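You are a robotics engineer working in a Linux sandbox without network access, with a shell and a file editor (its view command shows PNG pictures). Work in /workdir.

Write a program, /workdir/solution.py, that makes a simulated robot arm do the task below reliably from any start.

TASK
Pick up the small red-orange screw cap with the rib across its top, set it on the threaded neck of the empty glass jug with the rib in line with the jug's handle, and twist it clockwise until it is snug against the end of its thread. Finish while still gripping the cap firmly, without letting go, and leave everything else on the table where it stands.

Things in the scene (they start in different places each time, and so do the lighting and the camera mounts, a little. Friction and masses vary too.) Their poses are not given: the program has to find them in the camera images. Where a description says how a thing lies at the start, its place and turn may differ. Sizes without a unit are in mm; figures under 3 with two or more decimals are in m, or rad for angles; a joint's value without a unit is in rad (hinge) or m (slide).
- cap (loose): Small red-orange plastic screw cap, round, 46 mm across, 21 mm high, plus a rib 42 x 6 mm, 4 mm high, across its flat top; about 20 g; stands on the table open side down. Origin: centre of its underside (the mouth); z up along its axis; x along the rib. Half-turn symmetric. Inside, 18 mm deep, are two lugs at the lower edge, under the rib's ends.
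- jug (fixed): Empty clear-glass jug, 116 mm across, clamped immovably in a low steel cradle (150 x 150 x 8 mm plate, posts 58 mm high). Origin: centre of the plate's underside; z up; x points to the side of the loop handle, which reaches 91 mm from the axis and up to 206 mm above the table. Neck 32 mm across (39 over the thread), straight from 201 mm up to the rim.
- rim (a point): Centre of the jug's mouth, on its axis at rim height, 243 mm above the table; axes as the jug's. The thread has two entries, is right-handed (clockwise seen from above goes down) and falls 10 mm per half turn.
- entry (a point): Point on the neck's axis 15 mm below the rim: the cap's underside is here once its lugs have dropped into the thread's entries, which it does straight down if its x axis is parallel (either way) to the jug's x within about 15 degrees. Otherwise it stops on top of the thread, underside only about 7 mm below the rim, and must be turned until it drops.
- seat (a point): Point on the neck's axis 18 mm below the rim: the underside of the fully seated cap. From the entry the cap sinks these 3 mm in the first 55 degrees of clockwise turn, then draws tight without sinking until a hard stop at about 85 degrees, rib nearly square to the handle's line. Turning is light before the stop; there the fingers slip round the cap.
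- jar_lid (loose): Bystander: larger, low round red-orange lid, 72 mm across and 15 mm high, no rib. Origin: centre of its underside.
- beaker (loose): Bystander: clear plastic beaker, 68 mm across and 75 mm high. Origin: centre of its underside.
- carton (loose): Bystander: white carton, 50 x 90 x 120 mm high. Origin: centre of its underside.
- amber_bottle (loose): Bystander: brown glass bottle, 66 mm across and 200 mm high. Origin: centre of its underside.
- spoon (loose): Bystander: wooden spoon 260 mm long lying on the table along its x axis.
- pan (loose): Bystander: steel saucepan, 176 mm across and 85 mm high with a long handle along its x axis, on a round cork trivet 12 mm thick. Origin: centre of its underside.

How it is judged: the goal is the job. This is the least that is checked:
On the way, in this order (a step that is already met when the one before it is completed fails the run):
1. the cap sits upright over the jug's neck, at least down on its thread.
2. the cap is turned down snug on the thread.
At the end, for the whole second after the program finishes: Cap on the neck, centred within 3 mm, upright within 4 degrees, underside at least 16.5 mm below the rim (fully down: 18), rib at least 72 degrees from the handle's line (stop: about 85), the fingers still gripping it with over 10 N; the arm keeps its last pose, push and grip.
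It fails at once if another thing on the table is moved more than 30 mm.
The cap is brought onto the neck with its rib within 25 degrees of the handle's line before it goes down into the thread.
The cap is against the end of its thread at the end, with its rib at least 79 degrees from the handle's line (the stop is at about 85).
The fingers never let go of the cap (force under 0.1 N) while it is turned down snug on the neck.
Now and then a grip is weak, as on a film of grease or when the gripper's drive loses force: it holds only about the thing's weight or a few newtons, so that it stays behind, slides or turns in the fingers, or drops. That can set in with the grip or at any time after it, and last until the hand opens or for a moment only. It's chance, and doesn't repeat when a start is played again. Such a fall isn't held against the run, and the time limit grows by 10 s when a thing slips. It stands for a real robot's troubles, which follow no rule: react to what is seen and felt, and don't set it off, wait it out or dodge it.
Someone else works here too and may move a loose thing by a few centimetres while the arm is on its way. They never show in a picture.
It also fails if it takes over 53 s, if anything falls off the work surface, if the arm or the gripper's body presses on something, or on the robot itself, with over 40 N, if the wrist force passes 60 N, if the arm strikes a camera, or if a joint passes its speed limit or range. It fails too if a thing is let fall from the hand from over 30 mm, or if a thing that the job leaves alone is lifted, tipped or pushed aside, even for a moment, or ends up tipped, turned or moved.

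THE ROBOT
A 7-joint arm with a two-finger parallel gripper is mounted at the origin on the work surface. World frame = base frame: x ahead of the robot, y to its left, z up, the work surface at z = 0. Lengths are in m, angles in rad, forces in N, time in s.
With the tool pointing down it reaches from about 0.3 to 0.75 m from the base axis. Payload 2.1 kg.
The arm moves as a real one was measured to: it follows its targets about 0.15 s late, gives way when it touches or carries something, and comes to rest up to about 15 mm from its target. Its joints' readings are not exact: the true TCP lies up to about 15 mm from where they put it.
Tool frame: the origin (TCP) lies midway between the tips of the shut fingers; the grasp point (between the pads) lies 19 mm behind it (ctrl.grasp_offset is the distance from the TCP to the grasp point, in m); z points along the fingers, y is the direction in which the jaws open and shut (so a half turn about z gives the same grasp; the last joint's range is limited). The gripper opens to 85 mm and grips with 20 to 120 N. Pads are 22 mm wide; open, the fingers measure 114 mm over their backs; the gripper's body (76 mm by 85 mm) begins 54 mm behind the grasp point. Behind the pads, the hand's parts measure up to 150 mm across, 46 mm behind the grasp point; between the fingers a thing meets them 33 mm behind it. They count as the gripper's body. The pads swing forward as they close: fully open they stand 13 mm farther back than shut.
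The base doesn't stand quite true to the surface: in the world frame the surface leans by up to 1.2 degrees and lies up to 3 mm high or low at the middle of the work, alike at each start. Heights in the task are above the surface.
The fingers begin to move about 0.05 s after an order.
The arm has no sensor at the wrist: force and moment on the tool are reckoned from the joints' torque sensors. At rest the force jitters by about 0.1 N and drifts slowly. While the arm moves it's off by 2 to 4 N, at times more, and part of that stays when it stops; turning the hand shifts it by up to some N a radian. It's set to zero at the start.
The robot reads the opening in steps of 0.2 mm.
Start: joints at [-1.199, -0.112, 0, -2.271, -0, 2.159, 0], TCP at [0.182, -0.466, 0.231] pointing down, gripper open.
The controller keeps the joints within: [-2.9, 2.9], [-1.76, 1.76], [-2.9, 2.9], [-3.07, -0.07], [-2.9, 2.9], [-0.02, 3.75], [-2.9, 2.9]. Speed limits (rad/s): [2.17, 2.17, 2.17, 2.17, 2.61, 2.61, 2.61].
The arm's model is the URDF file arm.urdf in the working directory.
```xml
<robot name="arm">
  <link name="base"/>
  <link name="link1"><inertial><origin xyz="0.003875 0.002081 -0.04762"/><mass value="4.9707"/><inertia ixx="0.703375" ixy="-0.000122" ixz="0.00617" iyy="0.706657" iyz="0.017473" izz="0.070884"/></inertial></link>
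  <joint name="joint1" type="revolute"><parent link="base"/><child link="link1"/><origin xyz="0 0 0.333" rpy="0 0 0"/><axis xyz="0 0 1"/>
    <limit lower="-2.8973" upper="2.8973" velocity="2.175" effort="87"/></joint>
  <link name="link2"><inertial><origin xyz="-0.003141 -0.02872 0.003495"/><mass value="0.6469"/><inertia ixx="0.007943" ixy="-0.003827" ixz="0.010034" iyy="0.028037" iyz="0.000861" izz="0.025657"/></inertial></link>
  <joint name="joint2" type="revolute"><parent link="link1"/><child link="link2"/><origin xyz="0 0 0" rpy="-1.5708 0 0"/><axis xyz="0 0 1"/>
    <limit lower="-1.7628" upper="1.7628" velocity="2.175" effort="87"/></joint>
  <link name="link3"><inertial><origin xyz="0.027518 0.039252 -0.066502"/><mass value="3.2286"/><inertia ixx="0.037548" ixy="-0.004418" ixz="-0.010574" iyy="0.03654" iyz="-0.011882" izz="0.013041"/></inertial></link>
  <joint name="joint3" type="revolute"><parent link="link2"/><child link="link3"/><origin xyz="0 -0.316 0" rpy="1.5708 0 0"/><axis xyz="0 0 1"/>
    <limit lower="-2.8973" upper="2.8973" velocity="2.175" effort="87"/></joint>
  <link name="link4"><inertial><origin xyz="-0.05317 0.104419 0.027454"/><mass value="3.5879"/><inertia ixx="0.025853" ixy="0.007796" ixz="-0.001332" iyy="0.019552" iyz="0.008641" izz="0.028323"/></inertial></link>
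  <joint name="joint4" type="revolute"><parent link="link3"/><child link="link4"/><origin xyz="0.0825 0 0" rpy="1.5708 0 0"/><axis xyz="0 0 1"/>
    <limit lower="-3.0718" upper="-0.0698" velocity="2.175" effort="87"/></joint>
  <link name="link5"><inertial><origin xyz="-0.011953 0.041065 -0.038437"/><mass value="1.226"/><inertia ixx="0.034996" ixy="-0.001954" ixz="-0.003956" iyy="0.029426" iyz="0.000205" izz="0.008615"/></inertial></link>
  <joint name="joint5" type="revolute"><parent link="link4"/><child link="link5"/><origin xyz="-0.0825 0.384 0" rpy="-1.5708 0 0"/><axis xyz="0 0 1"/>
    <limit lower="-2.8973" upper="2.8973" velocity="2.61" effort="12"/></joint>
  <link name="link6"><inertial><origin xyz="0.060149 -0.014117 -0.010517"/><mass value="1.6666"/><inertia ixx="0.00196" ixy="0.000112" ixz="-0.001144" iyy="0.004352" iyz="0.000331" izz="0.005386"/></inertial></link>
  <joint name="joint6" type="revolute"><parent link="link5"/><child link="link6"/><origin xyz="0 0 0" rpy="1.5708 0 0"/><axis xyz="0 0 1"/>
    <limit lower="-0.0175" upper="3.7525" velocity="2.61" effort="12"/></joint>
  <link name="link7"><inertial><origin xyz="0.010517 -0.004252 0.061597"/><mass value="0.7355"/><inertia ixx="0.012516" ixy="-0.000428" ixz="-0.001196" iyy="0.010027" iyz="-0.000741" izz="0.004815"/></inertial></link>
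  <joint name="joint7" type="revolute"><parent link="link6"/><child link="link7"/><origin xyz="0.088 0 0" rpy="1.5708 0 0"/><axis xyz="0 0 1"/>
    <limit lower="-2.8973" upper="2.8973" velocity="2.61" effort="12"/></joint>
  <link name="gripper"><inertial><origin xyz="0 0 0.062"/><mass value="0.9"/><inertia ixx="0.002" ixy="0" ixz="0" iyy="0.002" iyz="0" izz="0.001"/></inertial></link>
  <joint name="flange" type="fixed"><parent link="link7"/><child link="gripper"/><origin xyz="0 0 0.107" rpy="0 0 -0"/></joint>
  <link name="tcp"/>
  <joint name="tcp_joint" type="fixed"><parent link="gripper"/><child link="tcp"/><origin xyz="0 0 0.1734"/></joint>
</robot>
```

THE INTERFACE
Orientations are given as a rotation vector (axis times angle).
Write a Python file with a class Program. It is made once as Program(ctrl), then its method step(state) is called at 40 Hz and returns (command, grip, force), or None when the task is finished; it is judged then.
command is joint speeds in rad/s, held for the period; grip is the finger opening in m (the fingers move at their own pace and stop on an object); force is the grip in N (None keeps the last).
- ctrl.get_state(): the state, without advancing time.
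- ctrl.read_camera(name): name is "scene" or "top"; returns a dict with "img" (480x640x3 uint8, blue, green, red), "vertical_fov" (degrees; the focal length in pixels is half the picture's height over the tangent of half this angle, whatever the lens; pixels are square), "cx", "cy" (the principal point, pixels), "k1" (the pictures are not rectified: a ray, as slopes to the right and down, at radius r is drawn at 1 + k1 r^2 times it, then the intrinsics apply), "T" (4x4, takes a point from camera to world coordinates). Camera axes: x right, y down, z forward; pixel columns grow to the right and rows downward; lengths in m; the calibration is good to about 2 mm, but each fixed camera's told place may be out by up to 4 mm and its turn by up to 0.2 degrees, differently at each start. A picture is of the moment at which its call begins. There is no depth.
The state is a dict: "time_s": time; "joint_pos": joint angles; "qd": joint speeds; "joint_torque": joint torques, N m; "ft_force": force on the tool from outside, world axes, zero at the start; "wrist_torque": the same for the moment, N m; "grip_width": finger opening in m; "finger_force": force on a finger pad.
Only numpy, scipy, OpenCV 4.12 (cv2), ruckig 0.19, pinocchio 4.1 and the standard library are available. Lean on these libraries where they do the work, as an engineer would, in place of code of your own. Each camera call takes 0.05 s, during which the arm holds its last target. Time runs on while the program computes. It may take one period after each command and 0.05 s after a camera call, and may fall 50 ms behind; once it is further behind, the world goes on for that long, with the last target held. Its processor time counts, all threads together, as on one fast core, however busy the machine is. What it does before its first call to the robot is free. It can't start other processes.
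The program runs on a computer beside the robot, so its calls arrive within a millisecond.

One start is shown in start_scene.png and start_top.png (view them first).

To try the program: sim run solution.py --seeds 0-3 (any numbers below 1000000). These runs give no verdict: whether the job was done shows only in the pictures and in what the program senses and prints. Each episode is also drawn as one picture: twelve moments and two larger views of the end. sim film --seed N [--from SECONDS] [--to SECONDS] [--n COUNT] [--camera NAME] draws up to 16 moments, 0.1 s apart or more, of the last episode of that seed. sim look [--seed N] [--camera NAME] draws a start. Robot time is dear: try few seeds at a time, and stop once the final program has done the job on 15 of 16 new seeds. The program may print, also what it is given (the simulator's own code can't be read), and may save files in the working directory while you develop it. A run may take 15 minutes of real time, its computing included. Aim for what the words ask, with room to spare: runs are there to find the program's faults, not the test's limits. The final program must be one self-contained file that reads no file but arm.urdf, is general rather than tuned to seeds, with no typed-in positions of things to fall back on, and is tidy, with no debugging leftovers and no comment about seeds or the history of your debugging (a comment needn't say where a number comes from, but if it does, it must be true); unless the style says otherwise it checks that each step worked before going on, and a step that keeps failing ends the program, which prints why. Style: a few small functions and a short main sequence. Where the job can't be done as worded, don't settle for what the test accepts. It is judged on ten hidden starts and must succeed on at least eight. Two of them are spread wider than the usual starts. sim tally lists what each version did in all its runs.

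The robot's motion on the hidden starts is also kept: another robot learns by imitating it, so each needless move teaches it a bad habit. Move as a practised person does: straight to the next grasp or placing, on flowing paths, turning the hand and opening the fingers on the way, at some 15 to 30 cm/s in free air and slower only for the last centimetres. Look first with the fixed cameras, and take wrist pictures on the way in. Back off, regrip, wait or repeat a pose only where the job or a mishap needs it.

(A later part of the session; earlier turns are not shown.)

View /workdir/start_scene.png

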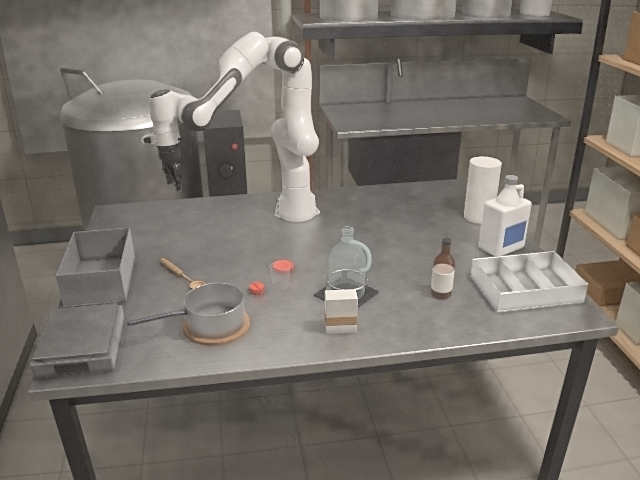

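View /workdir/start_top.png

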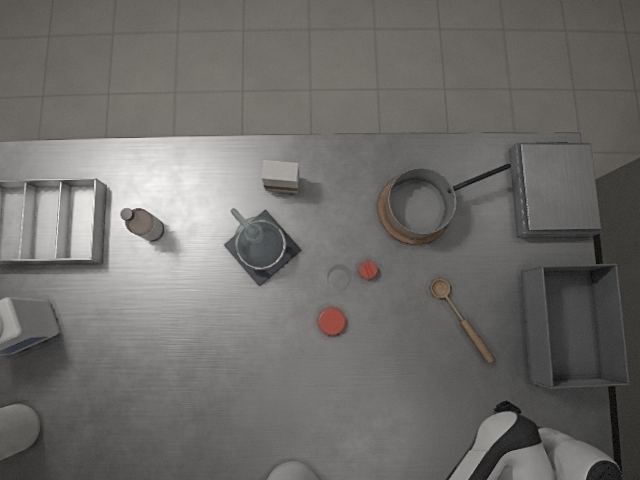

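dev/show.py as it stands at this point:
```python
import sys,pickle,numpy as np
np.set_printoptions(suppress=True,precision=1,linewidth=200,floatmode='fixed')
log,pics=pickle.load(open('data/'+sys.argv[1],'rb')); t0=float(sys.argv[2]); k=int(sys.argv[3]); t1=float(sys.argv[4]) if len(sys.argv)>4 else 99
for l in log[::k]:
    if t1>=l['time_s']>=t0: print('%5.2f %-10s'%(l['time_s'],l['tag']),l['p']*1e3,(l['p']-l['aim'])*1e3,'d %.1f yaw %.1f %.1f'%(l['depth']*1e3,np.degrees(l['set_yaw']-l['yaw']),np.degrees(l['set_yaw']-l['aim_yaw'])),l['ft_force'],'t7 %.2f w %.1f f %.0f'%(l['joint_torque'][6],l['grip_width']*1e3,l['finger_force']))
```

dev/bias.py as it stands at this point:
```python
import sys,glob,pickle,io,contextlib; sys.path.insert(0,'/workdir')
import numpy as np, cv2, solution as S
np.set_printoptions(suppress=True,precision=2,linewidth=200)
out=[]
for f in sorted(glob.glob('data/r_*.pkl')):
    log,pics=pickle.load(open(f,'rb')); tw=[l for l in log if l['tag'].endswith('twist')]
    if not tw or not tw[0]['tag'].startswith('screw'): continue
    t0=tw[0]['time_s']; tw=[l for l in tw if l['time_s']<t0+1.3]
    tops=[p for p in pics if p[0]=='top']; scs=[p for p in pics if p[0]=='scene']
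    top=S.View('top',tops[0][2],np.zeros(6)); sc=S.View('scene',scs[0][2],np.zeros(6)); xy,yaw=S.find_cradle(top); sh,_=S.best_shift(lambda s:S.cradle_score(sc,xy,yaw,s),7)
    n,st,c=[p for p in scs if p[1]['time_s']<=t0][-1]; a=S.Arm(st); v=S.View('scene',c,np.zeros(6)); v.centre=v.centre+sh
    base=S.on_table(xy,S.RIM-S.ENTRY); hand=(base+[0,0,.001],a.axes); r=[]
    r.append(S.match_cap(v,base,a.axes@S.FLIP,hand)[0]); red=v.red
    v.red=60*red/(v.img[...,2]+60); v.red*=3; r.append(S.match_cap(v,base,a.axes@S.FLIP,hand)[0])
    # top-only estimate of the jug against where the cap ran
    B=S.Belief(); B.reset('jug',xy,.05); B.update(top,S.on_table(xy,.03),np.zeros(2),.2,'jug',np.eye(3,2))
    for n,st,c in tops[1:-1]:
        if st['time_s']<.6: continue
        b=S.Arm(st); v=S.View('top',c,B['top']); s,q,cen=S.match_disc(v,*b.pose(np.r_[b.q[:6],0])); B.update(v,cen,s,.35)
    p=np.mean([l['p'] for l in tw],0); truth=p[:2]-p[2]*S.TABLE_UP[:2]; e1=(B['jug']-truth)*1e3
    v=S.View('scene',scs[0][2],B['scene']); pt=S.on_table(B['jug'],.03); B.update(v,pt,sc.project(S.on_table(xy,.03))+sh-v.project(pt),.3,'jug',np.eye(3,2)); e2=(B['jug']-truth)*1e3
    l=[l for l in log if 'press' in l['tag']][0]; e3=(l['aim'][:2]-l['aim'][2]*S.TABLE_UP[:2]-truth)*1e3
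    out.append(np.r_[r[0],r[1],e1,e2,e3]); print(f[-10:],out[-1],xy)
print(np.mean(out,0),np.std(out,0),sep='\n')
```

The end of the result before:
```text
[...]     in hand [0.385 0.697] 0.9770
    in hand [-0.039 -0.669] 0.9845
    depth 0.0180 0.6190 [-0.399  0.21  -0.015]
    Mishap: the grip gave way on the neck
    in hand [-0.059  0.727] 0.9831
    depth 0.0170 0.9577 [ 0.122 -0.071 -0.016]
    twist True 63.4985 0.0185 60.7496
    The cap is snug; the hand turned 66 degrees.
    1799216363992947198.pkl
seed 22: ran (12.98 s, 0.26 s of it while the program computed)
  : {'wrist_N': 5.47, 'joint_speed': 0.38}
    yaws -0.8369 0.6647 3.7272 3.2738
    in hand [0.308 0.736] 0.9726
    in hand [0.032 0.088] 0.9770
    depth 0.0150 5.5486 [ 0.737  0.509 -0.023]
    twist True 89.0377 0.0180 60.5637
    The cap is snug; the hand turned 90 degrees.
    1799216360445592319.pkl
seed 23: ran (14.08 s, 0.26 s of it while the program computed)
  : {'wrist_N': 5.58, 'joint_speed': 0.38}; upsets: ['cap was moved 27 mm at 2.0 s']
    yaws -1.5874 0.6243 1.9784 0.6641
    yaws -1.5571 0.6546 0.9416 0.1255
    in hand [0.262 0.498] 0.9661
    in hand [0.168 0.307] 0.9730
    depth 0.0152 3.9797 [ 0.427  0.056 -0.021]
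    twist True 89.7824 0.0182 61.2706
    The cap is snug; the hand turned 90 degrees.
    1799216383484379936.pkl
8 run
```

```bash
cd /workdir; python3 dev/bias.py; python3 dev/show.py r_1799216367052195175.pkl 3.6 6 11.5; echo;  python3 dev/show.py r_1799216363992947198.pkl 4 6
cat > dev/speed.py <<'E'
import pickle,glob,sys,cv2,numpy as np
A=[]
for f in sorted(glob.glob('data/r_*.pkl'))[-int(sys.argv[1]):]:
    log,pics=pickle.load(open(f,'rb')); t=np.array([l['time_s'] for l in log]); p=np.array([l['p'] for l in log]); y=np.array([l['yaw'] for l in log]); v=np.linalg.norm(np.gradient(p,t,axis=0),axis=1)
    im=np.full((200,900,3),255,np.uint8); sx=900/max(14,t[-1])
    for k in (.1,.2,.3): cv2.line(im,(0,int(195-k*550)),(900,int(195-k*550)),(220,220,220))
    for d,c in((v,(0,0,0)),(p[:,2],(255,0,0)),(abs(np.gradient(y,t))/6,(0,160,0)),(np.array([l['finger_force'] for l in log])/1000,(0,0,255))): cv2.polylines(im,[np.c_[t*sx,195-d*550].astype(np.int32)],False,c)
    for n,st,_ in pics: cv2.line(im,(int(st['time_s']*sx),0),(int(st['time_s']*sx),8),(0,0,255))
    cv2.putText(im,f[-10:],(780,20),0,.5,0); A.append(im)
cv2.imwrite('dev/a.png',np.vstack([np.hstack(A[i:i+2]) for i in range(0,len(A),2)]))
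E
python3 dev/speed.py 8
```

View /workdir/dev/a.png

```text
810479.pkl [ 0.16 -0.91  0.1  -0.99 -1.35 -0.3  -1.24 -0.34  0.88 -0.05] [0.55 0.12]
264853.pkl [-0.01 -0.63  0.14 -0.79 -0.5  -2.94 -0.31 -2.7  -1.15 -1.28] [0.42 0.26]
099798.pkl [ 0.17 -0.26  0.28 -0.42 -1.88  1.35 -1.99  1.21 -1.72  0.91] [0.42 0.23]
083249.pkl [ 0.5  -1.06  0.44 -0.86 -2.57 -1.06 -2.33 -0.96 -1.59 -0.79] [0.55 0.2 ]
592319.pkl [ 0.29 -0.5   0.22 -0.78 -0.06 -0.59 -0.14 -0.47 -1.25 -0.18] [0.48 0.17]
947198.pkl [-0.04 -0.12  0.06 -0.36  0.09  0.31  0.12  0.33  0.17  0.48] [0.54 0.13]
195175.pkl [ 0.44 -0.57  0.46 -0.45 -1.8  -0.84 -1.68 -0.67 -0.08 -0.21] [0.46 0.13]
379936.pkl [ 0.19 -0.35  0.33 -0.95  0.51  0.4   0.58  0.41  0.12  0.18] [0.62 0.25]
[ 0.21 -0.55  0.26 -0.7  -0.94 -0.46 -0.87 -0.4  -0.58 -0.12]
[0.18 0.3  0.14 0.23 1.03 1.19 1.01 1.09 0.9  0.65]
 3.65 reach      [ 592.9 -106.5   10.8] [-1.2  0.4  3.7] d 232.7 yaw 44.5 44.1 [-0.6 -2.7  0.6] t7 -0.31 w 70.0 f 0
 3.80 reach      [ 593.3 -106.5    5.2] [-0.8  0.4 -1.2] d 238.3 yaw 44.3 43.9 [-1.5 -2.8  1.7] t7 -0.16 w 70.0 f 0
 3.95 reach      [ 594.8 -106.7    6.3] [0.8 0.0 2.8] d 237.2 yaw 44.0 43.8 [-1.5 -1.9  1.1] t7 -0.23 w 70.0 f 0
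 4.10 reach      [ 593.9 -106.5    3.6] [-0.0  0.2  2.1] d 239.9 yaw 43.8 43.6 [-0.1 -2.6  0.6] t7 -0.33 w 70.0 f 0
 4.25 pick.close_on [ 593.9 -106.5    2.4] [-0.1  0.2  0.9] d 241.1 yaw 43.7 43.6 [-0.5 -2.7  0.8] t7 -0.07 w 64.2 f 0
 4.40 carry.carry_until [ 594.1 -106.5    2.5] [0.2 0.2 1.0] d 243.0 yaw 43.7 43.6 [ 0.1 -2.7  2.0] t7 0.17 w 43.7 f 61
 4.55 carry.carry_until [ 594.3 -106.6    2.3] [ 0.3  0.1 -2.7] d 243.1 yaw 43.7 43.6 [-0.5 -2.1  1.8] t7 0.06 w 43.7 f 61
 4.70 carry.carry_until [ 595.7 -106.8    5.5] [  1.7  -0.1 -16.7] d 240.0 yaw 43.7 43.6 [-0.5 -1.7 -2.3] t7 -0.17 w 45.5 f 3
 4.85 carry.carry_until [ 597.8 -107.5   26.0] [  3.8  -0.8 -27.4] d 219.4 yaw 43.7 43.6 [-0.2 -2.0 -2.9] t7 -0.39 w 45.7 f 1
 5.00 clear_hand [ 598.5 -108.2   63.3] [  4.5  -1.5 -25.4] d 182.2 yaw 43.6 43.6 [ 0.5 -2.1 -1.8] t7 -0.42 w 31.4 f 0
 5.15 clear_hand [ 596.7 -108.5   99.2] [  2.7  -1.7 -16.0] d 146.2 yaw 43.5 43.6 [-0.5 -3.4  0.1] t7 -0.27 w 53.4 f 0
 5.35 seek_cap   [ 595.0 -108.5  123.5] [ 2.3 -0.5 -2.8] d 122.0 yaw 43.6 43.6 [ 0.8 -3.2 -0.2] t7 -0.49 w 70.0 f 0
 5.50 seek_cap   [ 592.5 -110.5  123.6] [11.7  9.4 -2.2] d 121.9 yaw 43.4 43.6 [ 2.3 -1.4  0.1] t7 -0.57 w 70.0 f 0
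 5.70 seek_cap   [ 567.9 -134.9  121.1] [12.7  8.3 -3.9] d 124.7 yaw 43.3 43.6 [ 0.9 -2.5 -0.8] t7 -0.60 w 70.0 f 0
 5.85 seek_cap   [ 544.9 -153.8  124.2] [19.1 14.6 -0.8] d 121.8 yaw 43.3 43.6 [ 1.3 -0.9  0.8] t7 -0.62 w 70.0 f 0
 6.05 seek_cap   [ 508.2 -184.2  123.7] [11.9  9.4 -1.3] d 122.7 yaw 43.4 43.6 [-0.1 -2.8 -0.5] t7 -0.47 w 70.0 f 0
 6.20 seek_cap   [ 486.1 -202.2  123.7] [19.3 16.5 -1.3] d 123.0 yaw 43.3 43.6 [ 1.3 -0.7 -0.4] t7 -0.56 w 70.0 f 0
 6.40 seek_cap   [ 449.2 -234.9  123.2] [11.9  9.0 -1.8] d 123.8 yaw 43.4 43.6 [-0.0 -2.2  0.2] t7 -0.61 w 70.0 f 0
 6.55 seek_cap   [ 427.2 -252.6  123.9] [19.4 16.4 -1.1] d 123.4 yaw 43.4 43.6 [ 2.0 -1.0  0.8] t7 -0.71 w 70.0 f 0
 6.75 seek_cap   [ 390.1 -284.7  123.6] [11.7  9.4 -1.4] d 124.1 yaw 43.5 43.6 [-0.4 -2.8  0.2] t7 -0.47 w 70.0 f 0
 6.90 seek_cap   [ 368.4 -302.6  123.9] [19.4 16.6 -1.1] d 124.0 yaw 43.4 43.6 [ 1.7 -0.3 -0.1] t7 -0.64 w 70.0 f 0
 7.10 seek_cap   [ 331.2 -334.6  123.8] [11.5  9.6 -1.2] d 124.5 yaw 43.5 43.6 [ 0.7 -2.6  1.3] t7 -0.73 w 70.0 f 0
 7.25 seek_cap   [ 309.9 -352.6  123.8] [19.5 16.7 -1.2] d 124.7 yaw 43.4 43.6 [ 1.5 -1.5  0.6] t7 -0.62 w 70.0 f 0
 7.45 seek_cap   [ 271.8 -383.3  124.1] [10.6 10.8 -0.9] d 124.9 yaw 43.5 43.6 [-0.2 -1.7 -0.4] t7 -0.62 w 70.0 f 0
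 7.60 seek_cap   [ 250.5 -400.7  124.9] [18.4 18.3 -0.1] d 124.3 yaw 43.4 43.6 [ 1.6 -0.7 -0.3] t7 -0.60 w 70.0 f 0
 7.80 seek_cap   [ 214.4 -433.3  125.0] [ 9.5  9.9 -0.0] d 124.6 yaw 43.5 43.6 [-0.6 -1.5  0.6] t7 -0.52 w 70.0 f 0
 7.95 seek_cap   [ 197.7 -450.4  123.7] [ 8.3  8.0 -1.3] d 126.1 yaw 43.6 43.6 [ 0.1 -1.9  0.5] t7 -0.51 w 70.0 f 0
 8.15 seek_cap   [ 187.3 -460.9  123.9] [ 0.7  0.3 -1.1] d 126.0 yaw 43.7 43.6 [-0.0 -0.8  0.3] t7 -0.55 w 70.0 f 0
 8.30 seek_cap   [ 187.1 -460.6  123.9] [ 0.5  0.6 -1.1] d 126.0 yaw 43.7 43.6 [ 0.9 -0.7  0.3] t7 -0.63 w 70.0 f 0
 8.55 reach      [ 186.3 -461.3  124.8] [-1.6 -1.4 -0.7] d 125.1 yaw 45.4 45.2 [ 1.2 -0.9  0.5] t7 -0.68 w 70.0 f 0
 8.70 reach      [ 188.7 -459.5  124.9] [-11.1 -11.5  -0.5] d 125.0 yaw 45.0 44.6 [-1.6 -3.7  0.2] t7 0.62 w 70.0 f 0
 8.85 reach      [ 206.0 -443.1  124.6] [-19.4 -18.1  -0.9] d 125.1 yaw 44.2 44.0 [-1.6 -4.2  0.1] t7 0.84 w 70.0 f 0
 9.00 reach      [ 236.2 -416.4  125.3] [-18.8 -16.3  -0.2] d 124.1 yaw 43.5 43.4 [-0.6 -2.2  0.3] t7 0.75 w 70.0 f 0
 9.15 reach      [ 265.3 -391.3  126.0] [-19.4 -15.9   0.5] d 123.1 yaw 42.9 42.8 [-0.5 -3.6  0.7] t7 0.77 w 70.0 f 0
 9.30 reach      [ 294.1 -367.0  126.0] [-20.2 -16.4   0.6] d 122.7 yaw 42.3 42.2 [-1.1 -3.3  0.4] t7 0.85 w 70.0 f 0
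 9.45 reach      [ 323.5 -341.7  126.2] [-20.4 -15.9   0.7] d 122.3 yaw 41.7 41.6 [-0.4 -4.2  0.4] t7 0.84 w 70.0 f 0
 9.60 reach      [ 352.6 -316.2  126.8] [-21.0 -15.1   1.3] d 121.3 yaw 41.1 41.0 [-2.3 -3.2  0.8] t7 1.01 w 70.0 f 0
 9.75 reach      [ 383.1 -292.4  127.2] [-20.1 -16.1   1.7] d 120.6 yaw 40.5 40.4 [-1.2 -3.8  0.2] t7 0.87 w 70.0 f 0
 9.90 reach      [ 413.6 -268.3  126.6] [-19.2 -16.8   1.1] d 120.9 yaw 39.9 39.8 [-1.1 -3.6 -0.4] t7 0.91 w 70.0 f 0
10.05 reach      [ 443.5 -243.5  126.3] [-19.0 -16.8   0.9] d 120.8 yaw 39.3 39.2 [-1.2 -3.2 -0.2] t7 0.85 w 70.0 f 0
10.20 reach      [ 473.3 -218.6  126.6] [-18.8 -16.7   1.1] d 120.2 yaw 38.7 38.6 [-1.4 -3.7  0.4] t7 0.95 w 70.0 f 0
10.40 reach      [ 512.8 -185.5  126.8] [-8.8 -8.3  1.3] d 119.6 yaw 37.9 37.9 [-1.1 -3.4 -0.1] t7 0.86 w 70.0 f 0
10.55 reach      [ 535.4 -166.8  125.4] [-15.3 -14.1  -0.1] d 120.8 yaw 37.4 37.3 [-1.2 -2.5 -1.1] t7 0.77 w 70.0 f 0
10.75 reach      [ 570.0 -139.0  126.9] [ -8.9 -10.5   1.5] d 118.9 yaw 36.8 36.8 [ 0.4 -3.2  0.2] t7 0.84 w 70.0 f 0
10.90 reach      [ 589.9 -119.8  125.3] [-6.9 -8.5  5.2] d 120.3 yaw 36.4 36.6 [ 0.1 -2.1  1.4] t7 0.73 w 70.0 f 0
11.05 reach      [ 598.4 -109.9  116.4] [-2.6 -2.5 14.8] d 129.0 yaw 36.3 36.5 [ 1.3 -2.9  1.7] t7 0.62 w 70.0 f 0
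11.20 reach      [ 600.3 -107.9   95.3] [-0.6 -0.5 17.5] d 150.2 yaw 36.2 36.3 [ 0.3 -1.9  3.0] t7 0.63 w 70.0 f 0
11.40 reach      [ 601.2 -107.6   65.1] [ 0.4 -0.0 11.3] d 180.3 yaw 36.1 36.2 [-0.9 -2.7  1.1] t7 0.76 w 70.0 f 0

 4.10 carry.carry_until [ 536.7 -189.1    3.7] [ 0.6 -0.6  1.0] d 242.7 yaw 84.6 84.5 [0.5 0.7 1.0] t7 0.33 w 44.1 f 61
 4.25 carry.carry_until [ 536.5 -188.9    3.3] [ 0.4 -0.4 -6.5] d 243.1 yaw 84.5 84.5 [0.1 0.5 0.6] t7 0.17 w 44.1 f 61
 4.40 carry.carry_until [ 538.5 -189.5   11.0] [  2.4  -1.0 -21.1] d 235.4 yaw 84.5 84.5 [ 1.2 -0.3 -2.7] t7 -0.32 w 44.1 f 61
 4.55 carry.carry_until [ 540.0 -190.2   38.3] [  3.9  -1.7 -28.0] d 208.1 yaw 84.5 84.5 [ 1.2 -0.0 -2.2] t7 -0.51 w 44.1 f 61
 4.70 carry.carry_until [ 539.7 -190.5   76.8] [  3.7  -3.3 -24.1] d 169.5 yaw 84.5 84.2 [ 0.3  0.6 -1.7] t7 -0.39 w 44.1 f 61
 4.85 carry.carry_until [ 538.1 -186.7  110.7] [  2.2 -11.4 -16.9] d 135.7 yaw 83.6 80.7 [ 0.8 -1.0 -0.1] t7 -0.76 w 44.1 f 61
 5.00 carry.carry_until [ 538.6 -169.1  134.6] [  2.8 -20.9 -18.8] d 111.7 yaw 78.2 72.8 [ 0.9 -2.1 -1.1] t7 -0.72 w 44.1 f 61
 5.15 carry.carry_until [ 539.0 -136.6  161.1] [  3.4 -23.9 -22.1] d 84.9 yaw 69.4 63.5 [ 0.6 -0.6 -1.2] t7 -0.51 w 44.1 f 61
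 5.30 carry.carry_until [538.6 -99.6 192.4] [  3.1 -23.0 -20.8] d 53.4 yaw 60.1 54.2 [ 0.6 -1.0 -1.7] t7 -0.47 w 44.1 f 61
 5.45 carry.carry_until [536.8 -63.9 222.5] [  1.5 -23.3 -20.5] d 23.1 yaw 50.9 44.9 [ 0.3 -0.5 -1.7] t7 -0.53 w 44.1 f 61
 5.60 carry.carry_until [536.8 -28.1 251.9] [  1.6 -23.4 -13.7] d -6.7 yaw 41.7 35.7 [ 0.8 -0.6 -0.9] t7 -0.53 w 43.7 f 51
 5.75 carry.carry_until [536.9   8.2 270.2] [  1.8 -23.1  -3.6] d -25.2 yaw 32.4 26.4 [ 0.7 -0.5 -0.1] t7 -0.49 w 44.6 f 16
 5.90 carry.carry_until [535.9  44.3 273.5] [  1.0 -23.0  -0.7] d -28.7 yaw 23.1 17.1 [-0.2 -0.6  0.1] t7 -0.37 w 44.6 f 15
 6.05 carry.carry_until [535.2  80.2 273.6] [  0.4 -20.6  -0.6] d -29.1 yaw 13.8 8.1 [-0.2 -0.8 -0.9] t7 -0.35 w 44.6 f 15
 6.25 carry.carry_until [535.5 115.9 273.6] [ 0.8 -5.7  1.4] d -29.4 yaw 3.9 1.8 [-1.8 -0.1 -0.0] t7 -0.05 w 44.6 f 15
 6.45 carry.carry_until [534.3 124.9 268.6] [-0.2 -2.8  1.1] d -24.0 yaw 0.4 0.0 [-0.6  0.2  0.3] t7 -0.38 w 44.6 f 15
 6.60 carry.carry_until [533.9 126.1 266.9] [-0.3 -1.4  3.7] d -22.4 yaw 0.3 -0.0 [-0.4 -0.6  0.6] t7 -0.21 w 44.6 f 15
 6.75 carry.carry_until [533.9 126.6 263.6] [-0.1 -0.6  5.0] d -19.1 yaw 0.3 -0.0 [-1.4  0.3  2.1] t7 -0.37 w 44.6 f 15
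 6.90 carry.carry_until [533.8 126.6 257.7] [ 0.1 -0.3  3.6] d -13.2 yaw 0.3 -0.0 [-0.5  0.7  1.1] t7 -0.49 w 44.6 f 15
 7.05 set_on.press.carry_until [533.8 126.6 252.1] [ 0.2 -0.1  2.4] d -7.6 yaw 0.3 0.0 [-0.4 -0.1  1.4] t7 -0.42 w 44.6 f 15
 7.20 set_on.press.carry_until [533.8 126.7 247.8] [0.3 0.0 2.6] d -3.2 yaw 0.2 0.0 [0.7 0.7 1.5] t7 -0.70 w 44.6 f 15
 7.35 set_on.press.carry_until [533.5 126.6 243.8] [0.1 0.1 3.1] d 0.8 yaw 0.1 0.0 [0.3 0.6 0.9] t7 -0.61 w 44.6 f 15
 7.50 set_on.press.carry_until [533.4 126.6 239.4] [0.0 0.1 3.2] d 5.2 yaw 0.1 0.0 [ 0.2 -0.0  1.8] t7 -0.18 w 44.6 f 15
 7.65 set_on.press.carry_until [533.2 126.5 235.0] [-0.0  0.2  3.3] d 9.6 yaw 0.1 0.0 [-0.1 -1.5  1.8] t7 -0.14 w 44.8 f 15
 7.80 set_on.press.carry_until [533.0 126.4 230.5] [-0.3  0.2  3.4] d 14.0 yaw 0.1 0.0 [ 0.5 -0.7  2.7] t7 -0.37 w 44.8 f 15
 7.95 set_on.press.carry_until [533.2 126.4 226.9] [0.0 0.2 2.3] d 17.6 yaw 0.1 0.0 [ 0.1 -0.5  2.1] t7 -0.36 w 44.8 f 15
 8.15 set_on.regrip [533.2 126.4 226.2] [0.0 0.2 0.5] d 16.9 yaw 0.1 0.0 [-0.4 -0.8  1.4] t7 -0.30 w 44.8 f 15
 8.30 set_on.regrip [533.2 126.4 226.3] [-0.0  0.2 -1.9] d 16.9 yaw 0.1 0.0 [-0.5 -0.7  0.5] t7 -0.28 w 44.8 f 15
 8.45 set_on.regrip [533.2 126.4 226.4] [-0.0  0.2 -1.8] d 16.8 yaw 0.1 0.0 [-0.6 -0.8  0.7] t7 -0.23 w 44.8 f 15
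 8.60 set_on.regrip.close_on [533.2 126.4 226.4] [-0.0  0.2 -1.8] d 16.8 yaw 0.1 0.0 [-1.1  0.7  0.7] t7 -0.18 w 53.4 f 0
 8.75 set_on.press.carry_until [533.7 126.2 227.5] [ 0.4  0.0 -0.4] d 14.0 yaw 0.1 0.0 [-2.9 -1.6 -0.1] t7 -0.08 w 44.4 f 61
 8.90 set_on.press.carry_until [533.4 126.1 227.1] [ 0.1 -0.0  3.1] d 14.4 yaw 0.1 0.0 [-1.0  0.5  0.2] t7 -0.18 w 44.4 f 61
 9.05 set_on.press.carry_until [533.5 126.1 226.9] [ 0.1 -0.0  5.3] d 14.7 yaw 0.1 0.0 [-2.2  0.5  5.0] t7 -0.24 w 44.4 f 62
 9.25 screw_down.twist [533.5 126.1 226.8] [ 0.1 -0.0  5.7] d 17.0 yaw 0.1 0.4 [-2.1  0.5  5.1] t7 -0.19 w 44.4 f 62
 9.40 screw_down.twist [533.5 126.1 226.9] [ 0.1 -0.0  6.0] d 17.0 yaw 0.9 3.2 [-0.5  0.0  4.6] t7 0.50 w 44.4 f 61
 9.55 screw_down.twist [533.4 126.1 226.7] [ 0.0 -0.0  5.8] d 17.2 yaw 4.5 7.1 [-1.1  1.1  4.0] t7 0.30 w 44.4 f 61
 9.70 screw_down.twist [533.3 126.1 226.5] [-0.0 -0.0  5.6] d 17.4 yaw 8.2 11.0 [-0.3  1.7  3.4] t7 0.21 w 44.4 f 61
 9.85 screw_down.twist [533.3 126.1 226.3] [-0.1 -0.0  5.4] d 17.6 yaw 12.1 14.8 [-0.6  1.2  2.3] t7 0.34 w 44.4 f 61
10.00 screw_down.twist [533.3 126.1 226.0] [-0.1 -0.0  5.2] d 17.8 yaw 16.0 18.7 [0.6 1.0 2.8] t7 0.22 w 44.4 f 61
10.15 screw_down.twist [533.2 126.1 225.8] [-0.2 -0.0  5.0] d 18.0 yaw 19.8 22.6 [-0.0  0.5  2.7] t7 0.34 w 44.4 f 61
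10.30 screw_down.twist [533.2 126.1 225.6] [-0.2 -0.0  4.7] d 18.2 yaw 23.7 26.4 [1.5 0.4 1.7] t7 0.17 w 44.4 f 61
10.45 screw_down.twist [533.1 126.1 225.4] [-0.2 -0.1  4.6] d 18.4 yaw 27.6 30.3 [0.9 0.1 2.3] t7 0.31 w 44.4 f 61
10.60 screw_down.twist [533.1 126.1 225.3] [-0.2 -0.0  4.5] d 18.5 yaw 31.4 34.2 [1.1 0.1 2.2] t7 0.28 w 44.4 f 61
10.75 screw_down.twist [533.1 126.0 225.3] [-0.2 -0.1  4.5] d 18.5 yaw 35.3 38.0 [ 1.6 -0.1  3.2] t7 0.17 w 44.4 f 61
10.90 screw_down.twist [533.1 126.1 225.3] [-0.3 -0.0  4.5] d 18.5 yaw 39.1 41.9 [ 1.0 -1.3  3.0] t7 0.35 w 44.4 f 61
11.05 screw_down.twist [533.1 126.0 225.4] [-0.2 -0.1  4.5] d 18.5 yaw 43.0 45.8 [ 0.2 -0.2  3.6] t7 0.48 w 44.4 f 61
11.20 screw_down.twist [533.1 126.1 225.3] [-0.2 -0.0  4.5] d 18.5 yaw 46.9 49.6 [0.7 0.1 3.2] t7 0.35 w 44.4 f 61
11.35 screw_down.twist [533.1 126.1 225.3] [-0.2 -0.0  4.5] d 18.5 yaw 50.7 53.5 [ 1.7 -0.1  2.7] t7 0.20 w 44.4 f 61
11.50 screw_down.twist [533.1 126.0 225.3] [-0.2 -0.0  4.5] d 18.5 yaw 54.6 57.4 [ 1.4 -1.3  3.1] t7 0.30 w 44.4 f 61
11.65 screw_down.twist [533.1 126.0 225.3] [-0.2 -0.1  4.5] d 18.5 yaw 58.5 61.2 [ 1.3 -1.0  2.9] t7 0.32 w 44.4 f 61
11.80 screw_down.twist [533.2 125.7 225.3] [-0.1 -0.4  4.5] d 18.5 yaw 62.0 65.1 [ 3.5 -1.5  3.1] t7 0.83 w 44.4 f 61
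11.95 screw_down.twist [533.2 125.7 225.4] [-0.1 -0.4  4.5] d 18.5 yaw 64.2 68.9 [ 3.4 -2.3  2.7] t7 1.88 w 44.4 f 61
12.10 screw_down.twist [533.2 125.7 225.3] [-0.1 -0.4  4.5] d 18.5 yaw 66.0 70.7 [ 3.8 -2.2  2.6] t7 2.30 w 44.4 f 61
12.25 screw_down.twist [533.3 125.6 225.3] [-0.1 -0.5  4.5] d 18.5 yaw 66.2 68.6 [ 3.8 -1.5  2.5] t7 0.81 w 44.4 f 61
```

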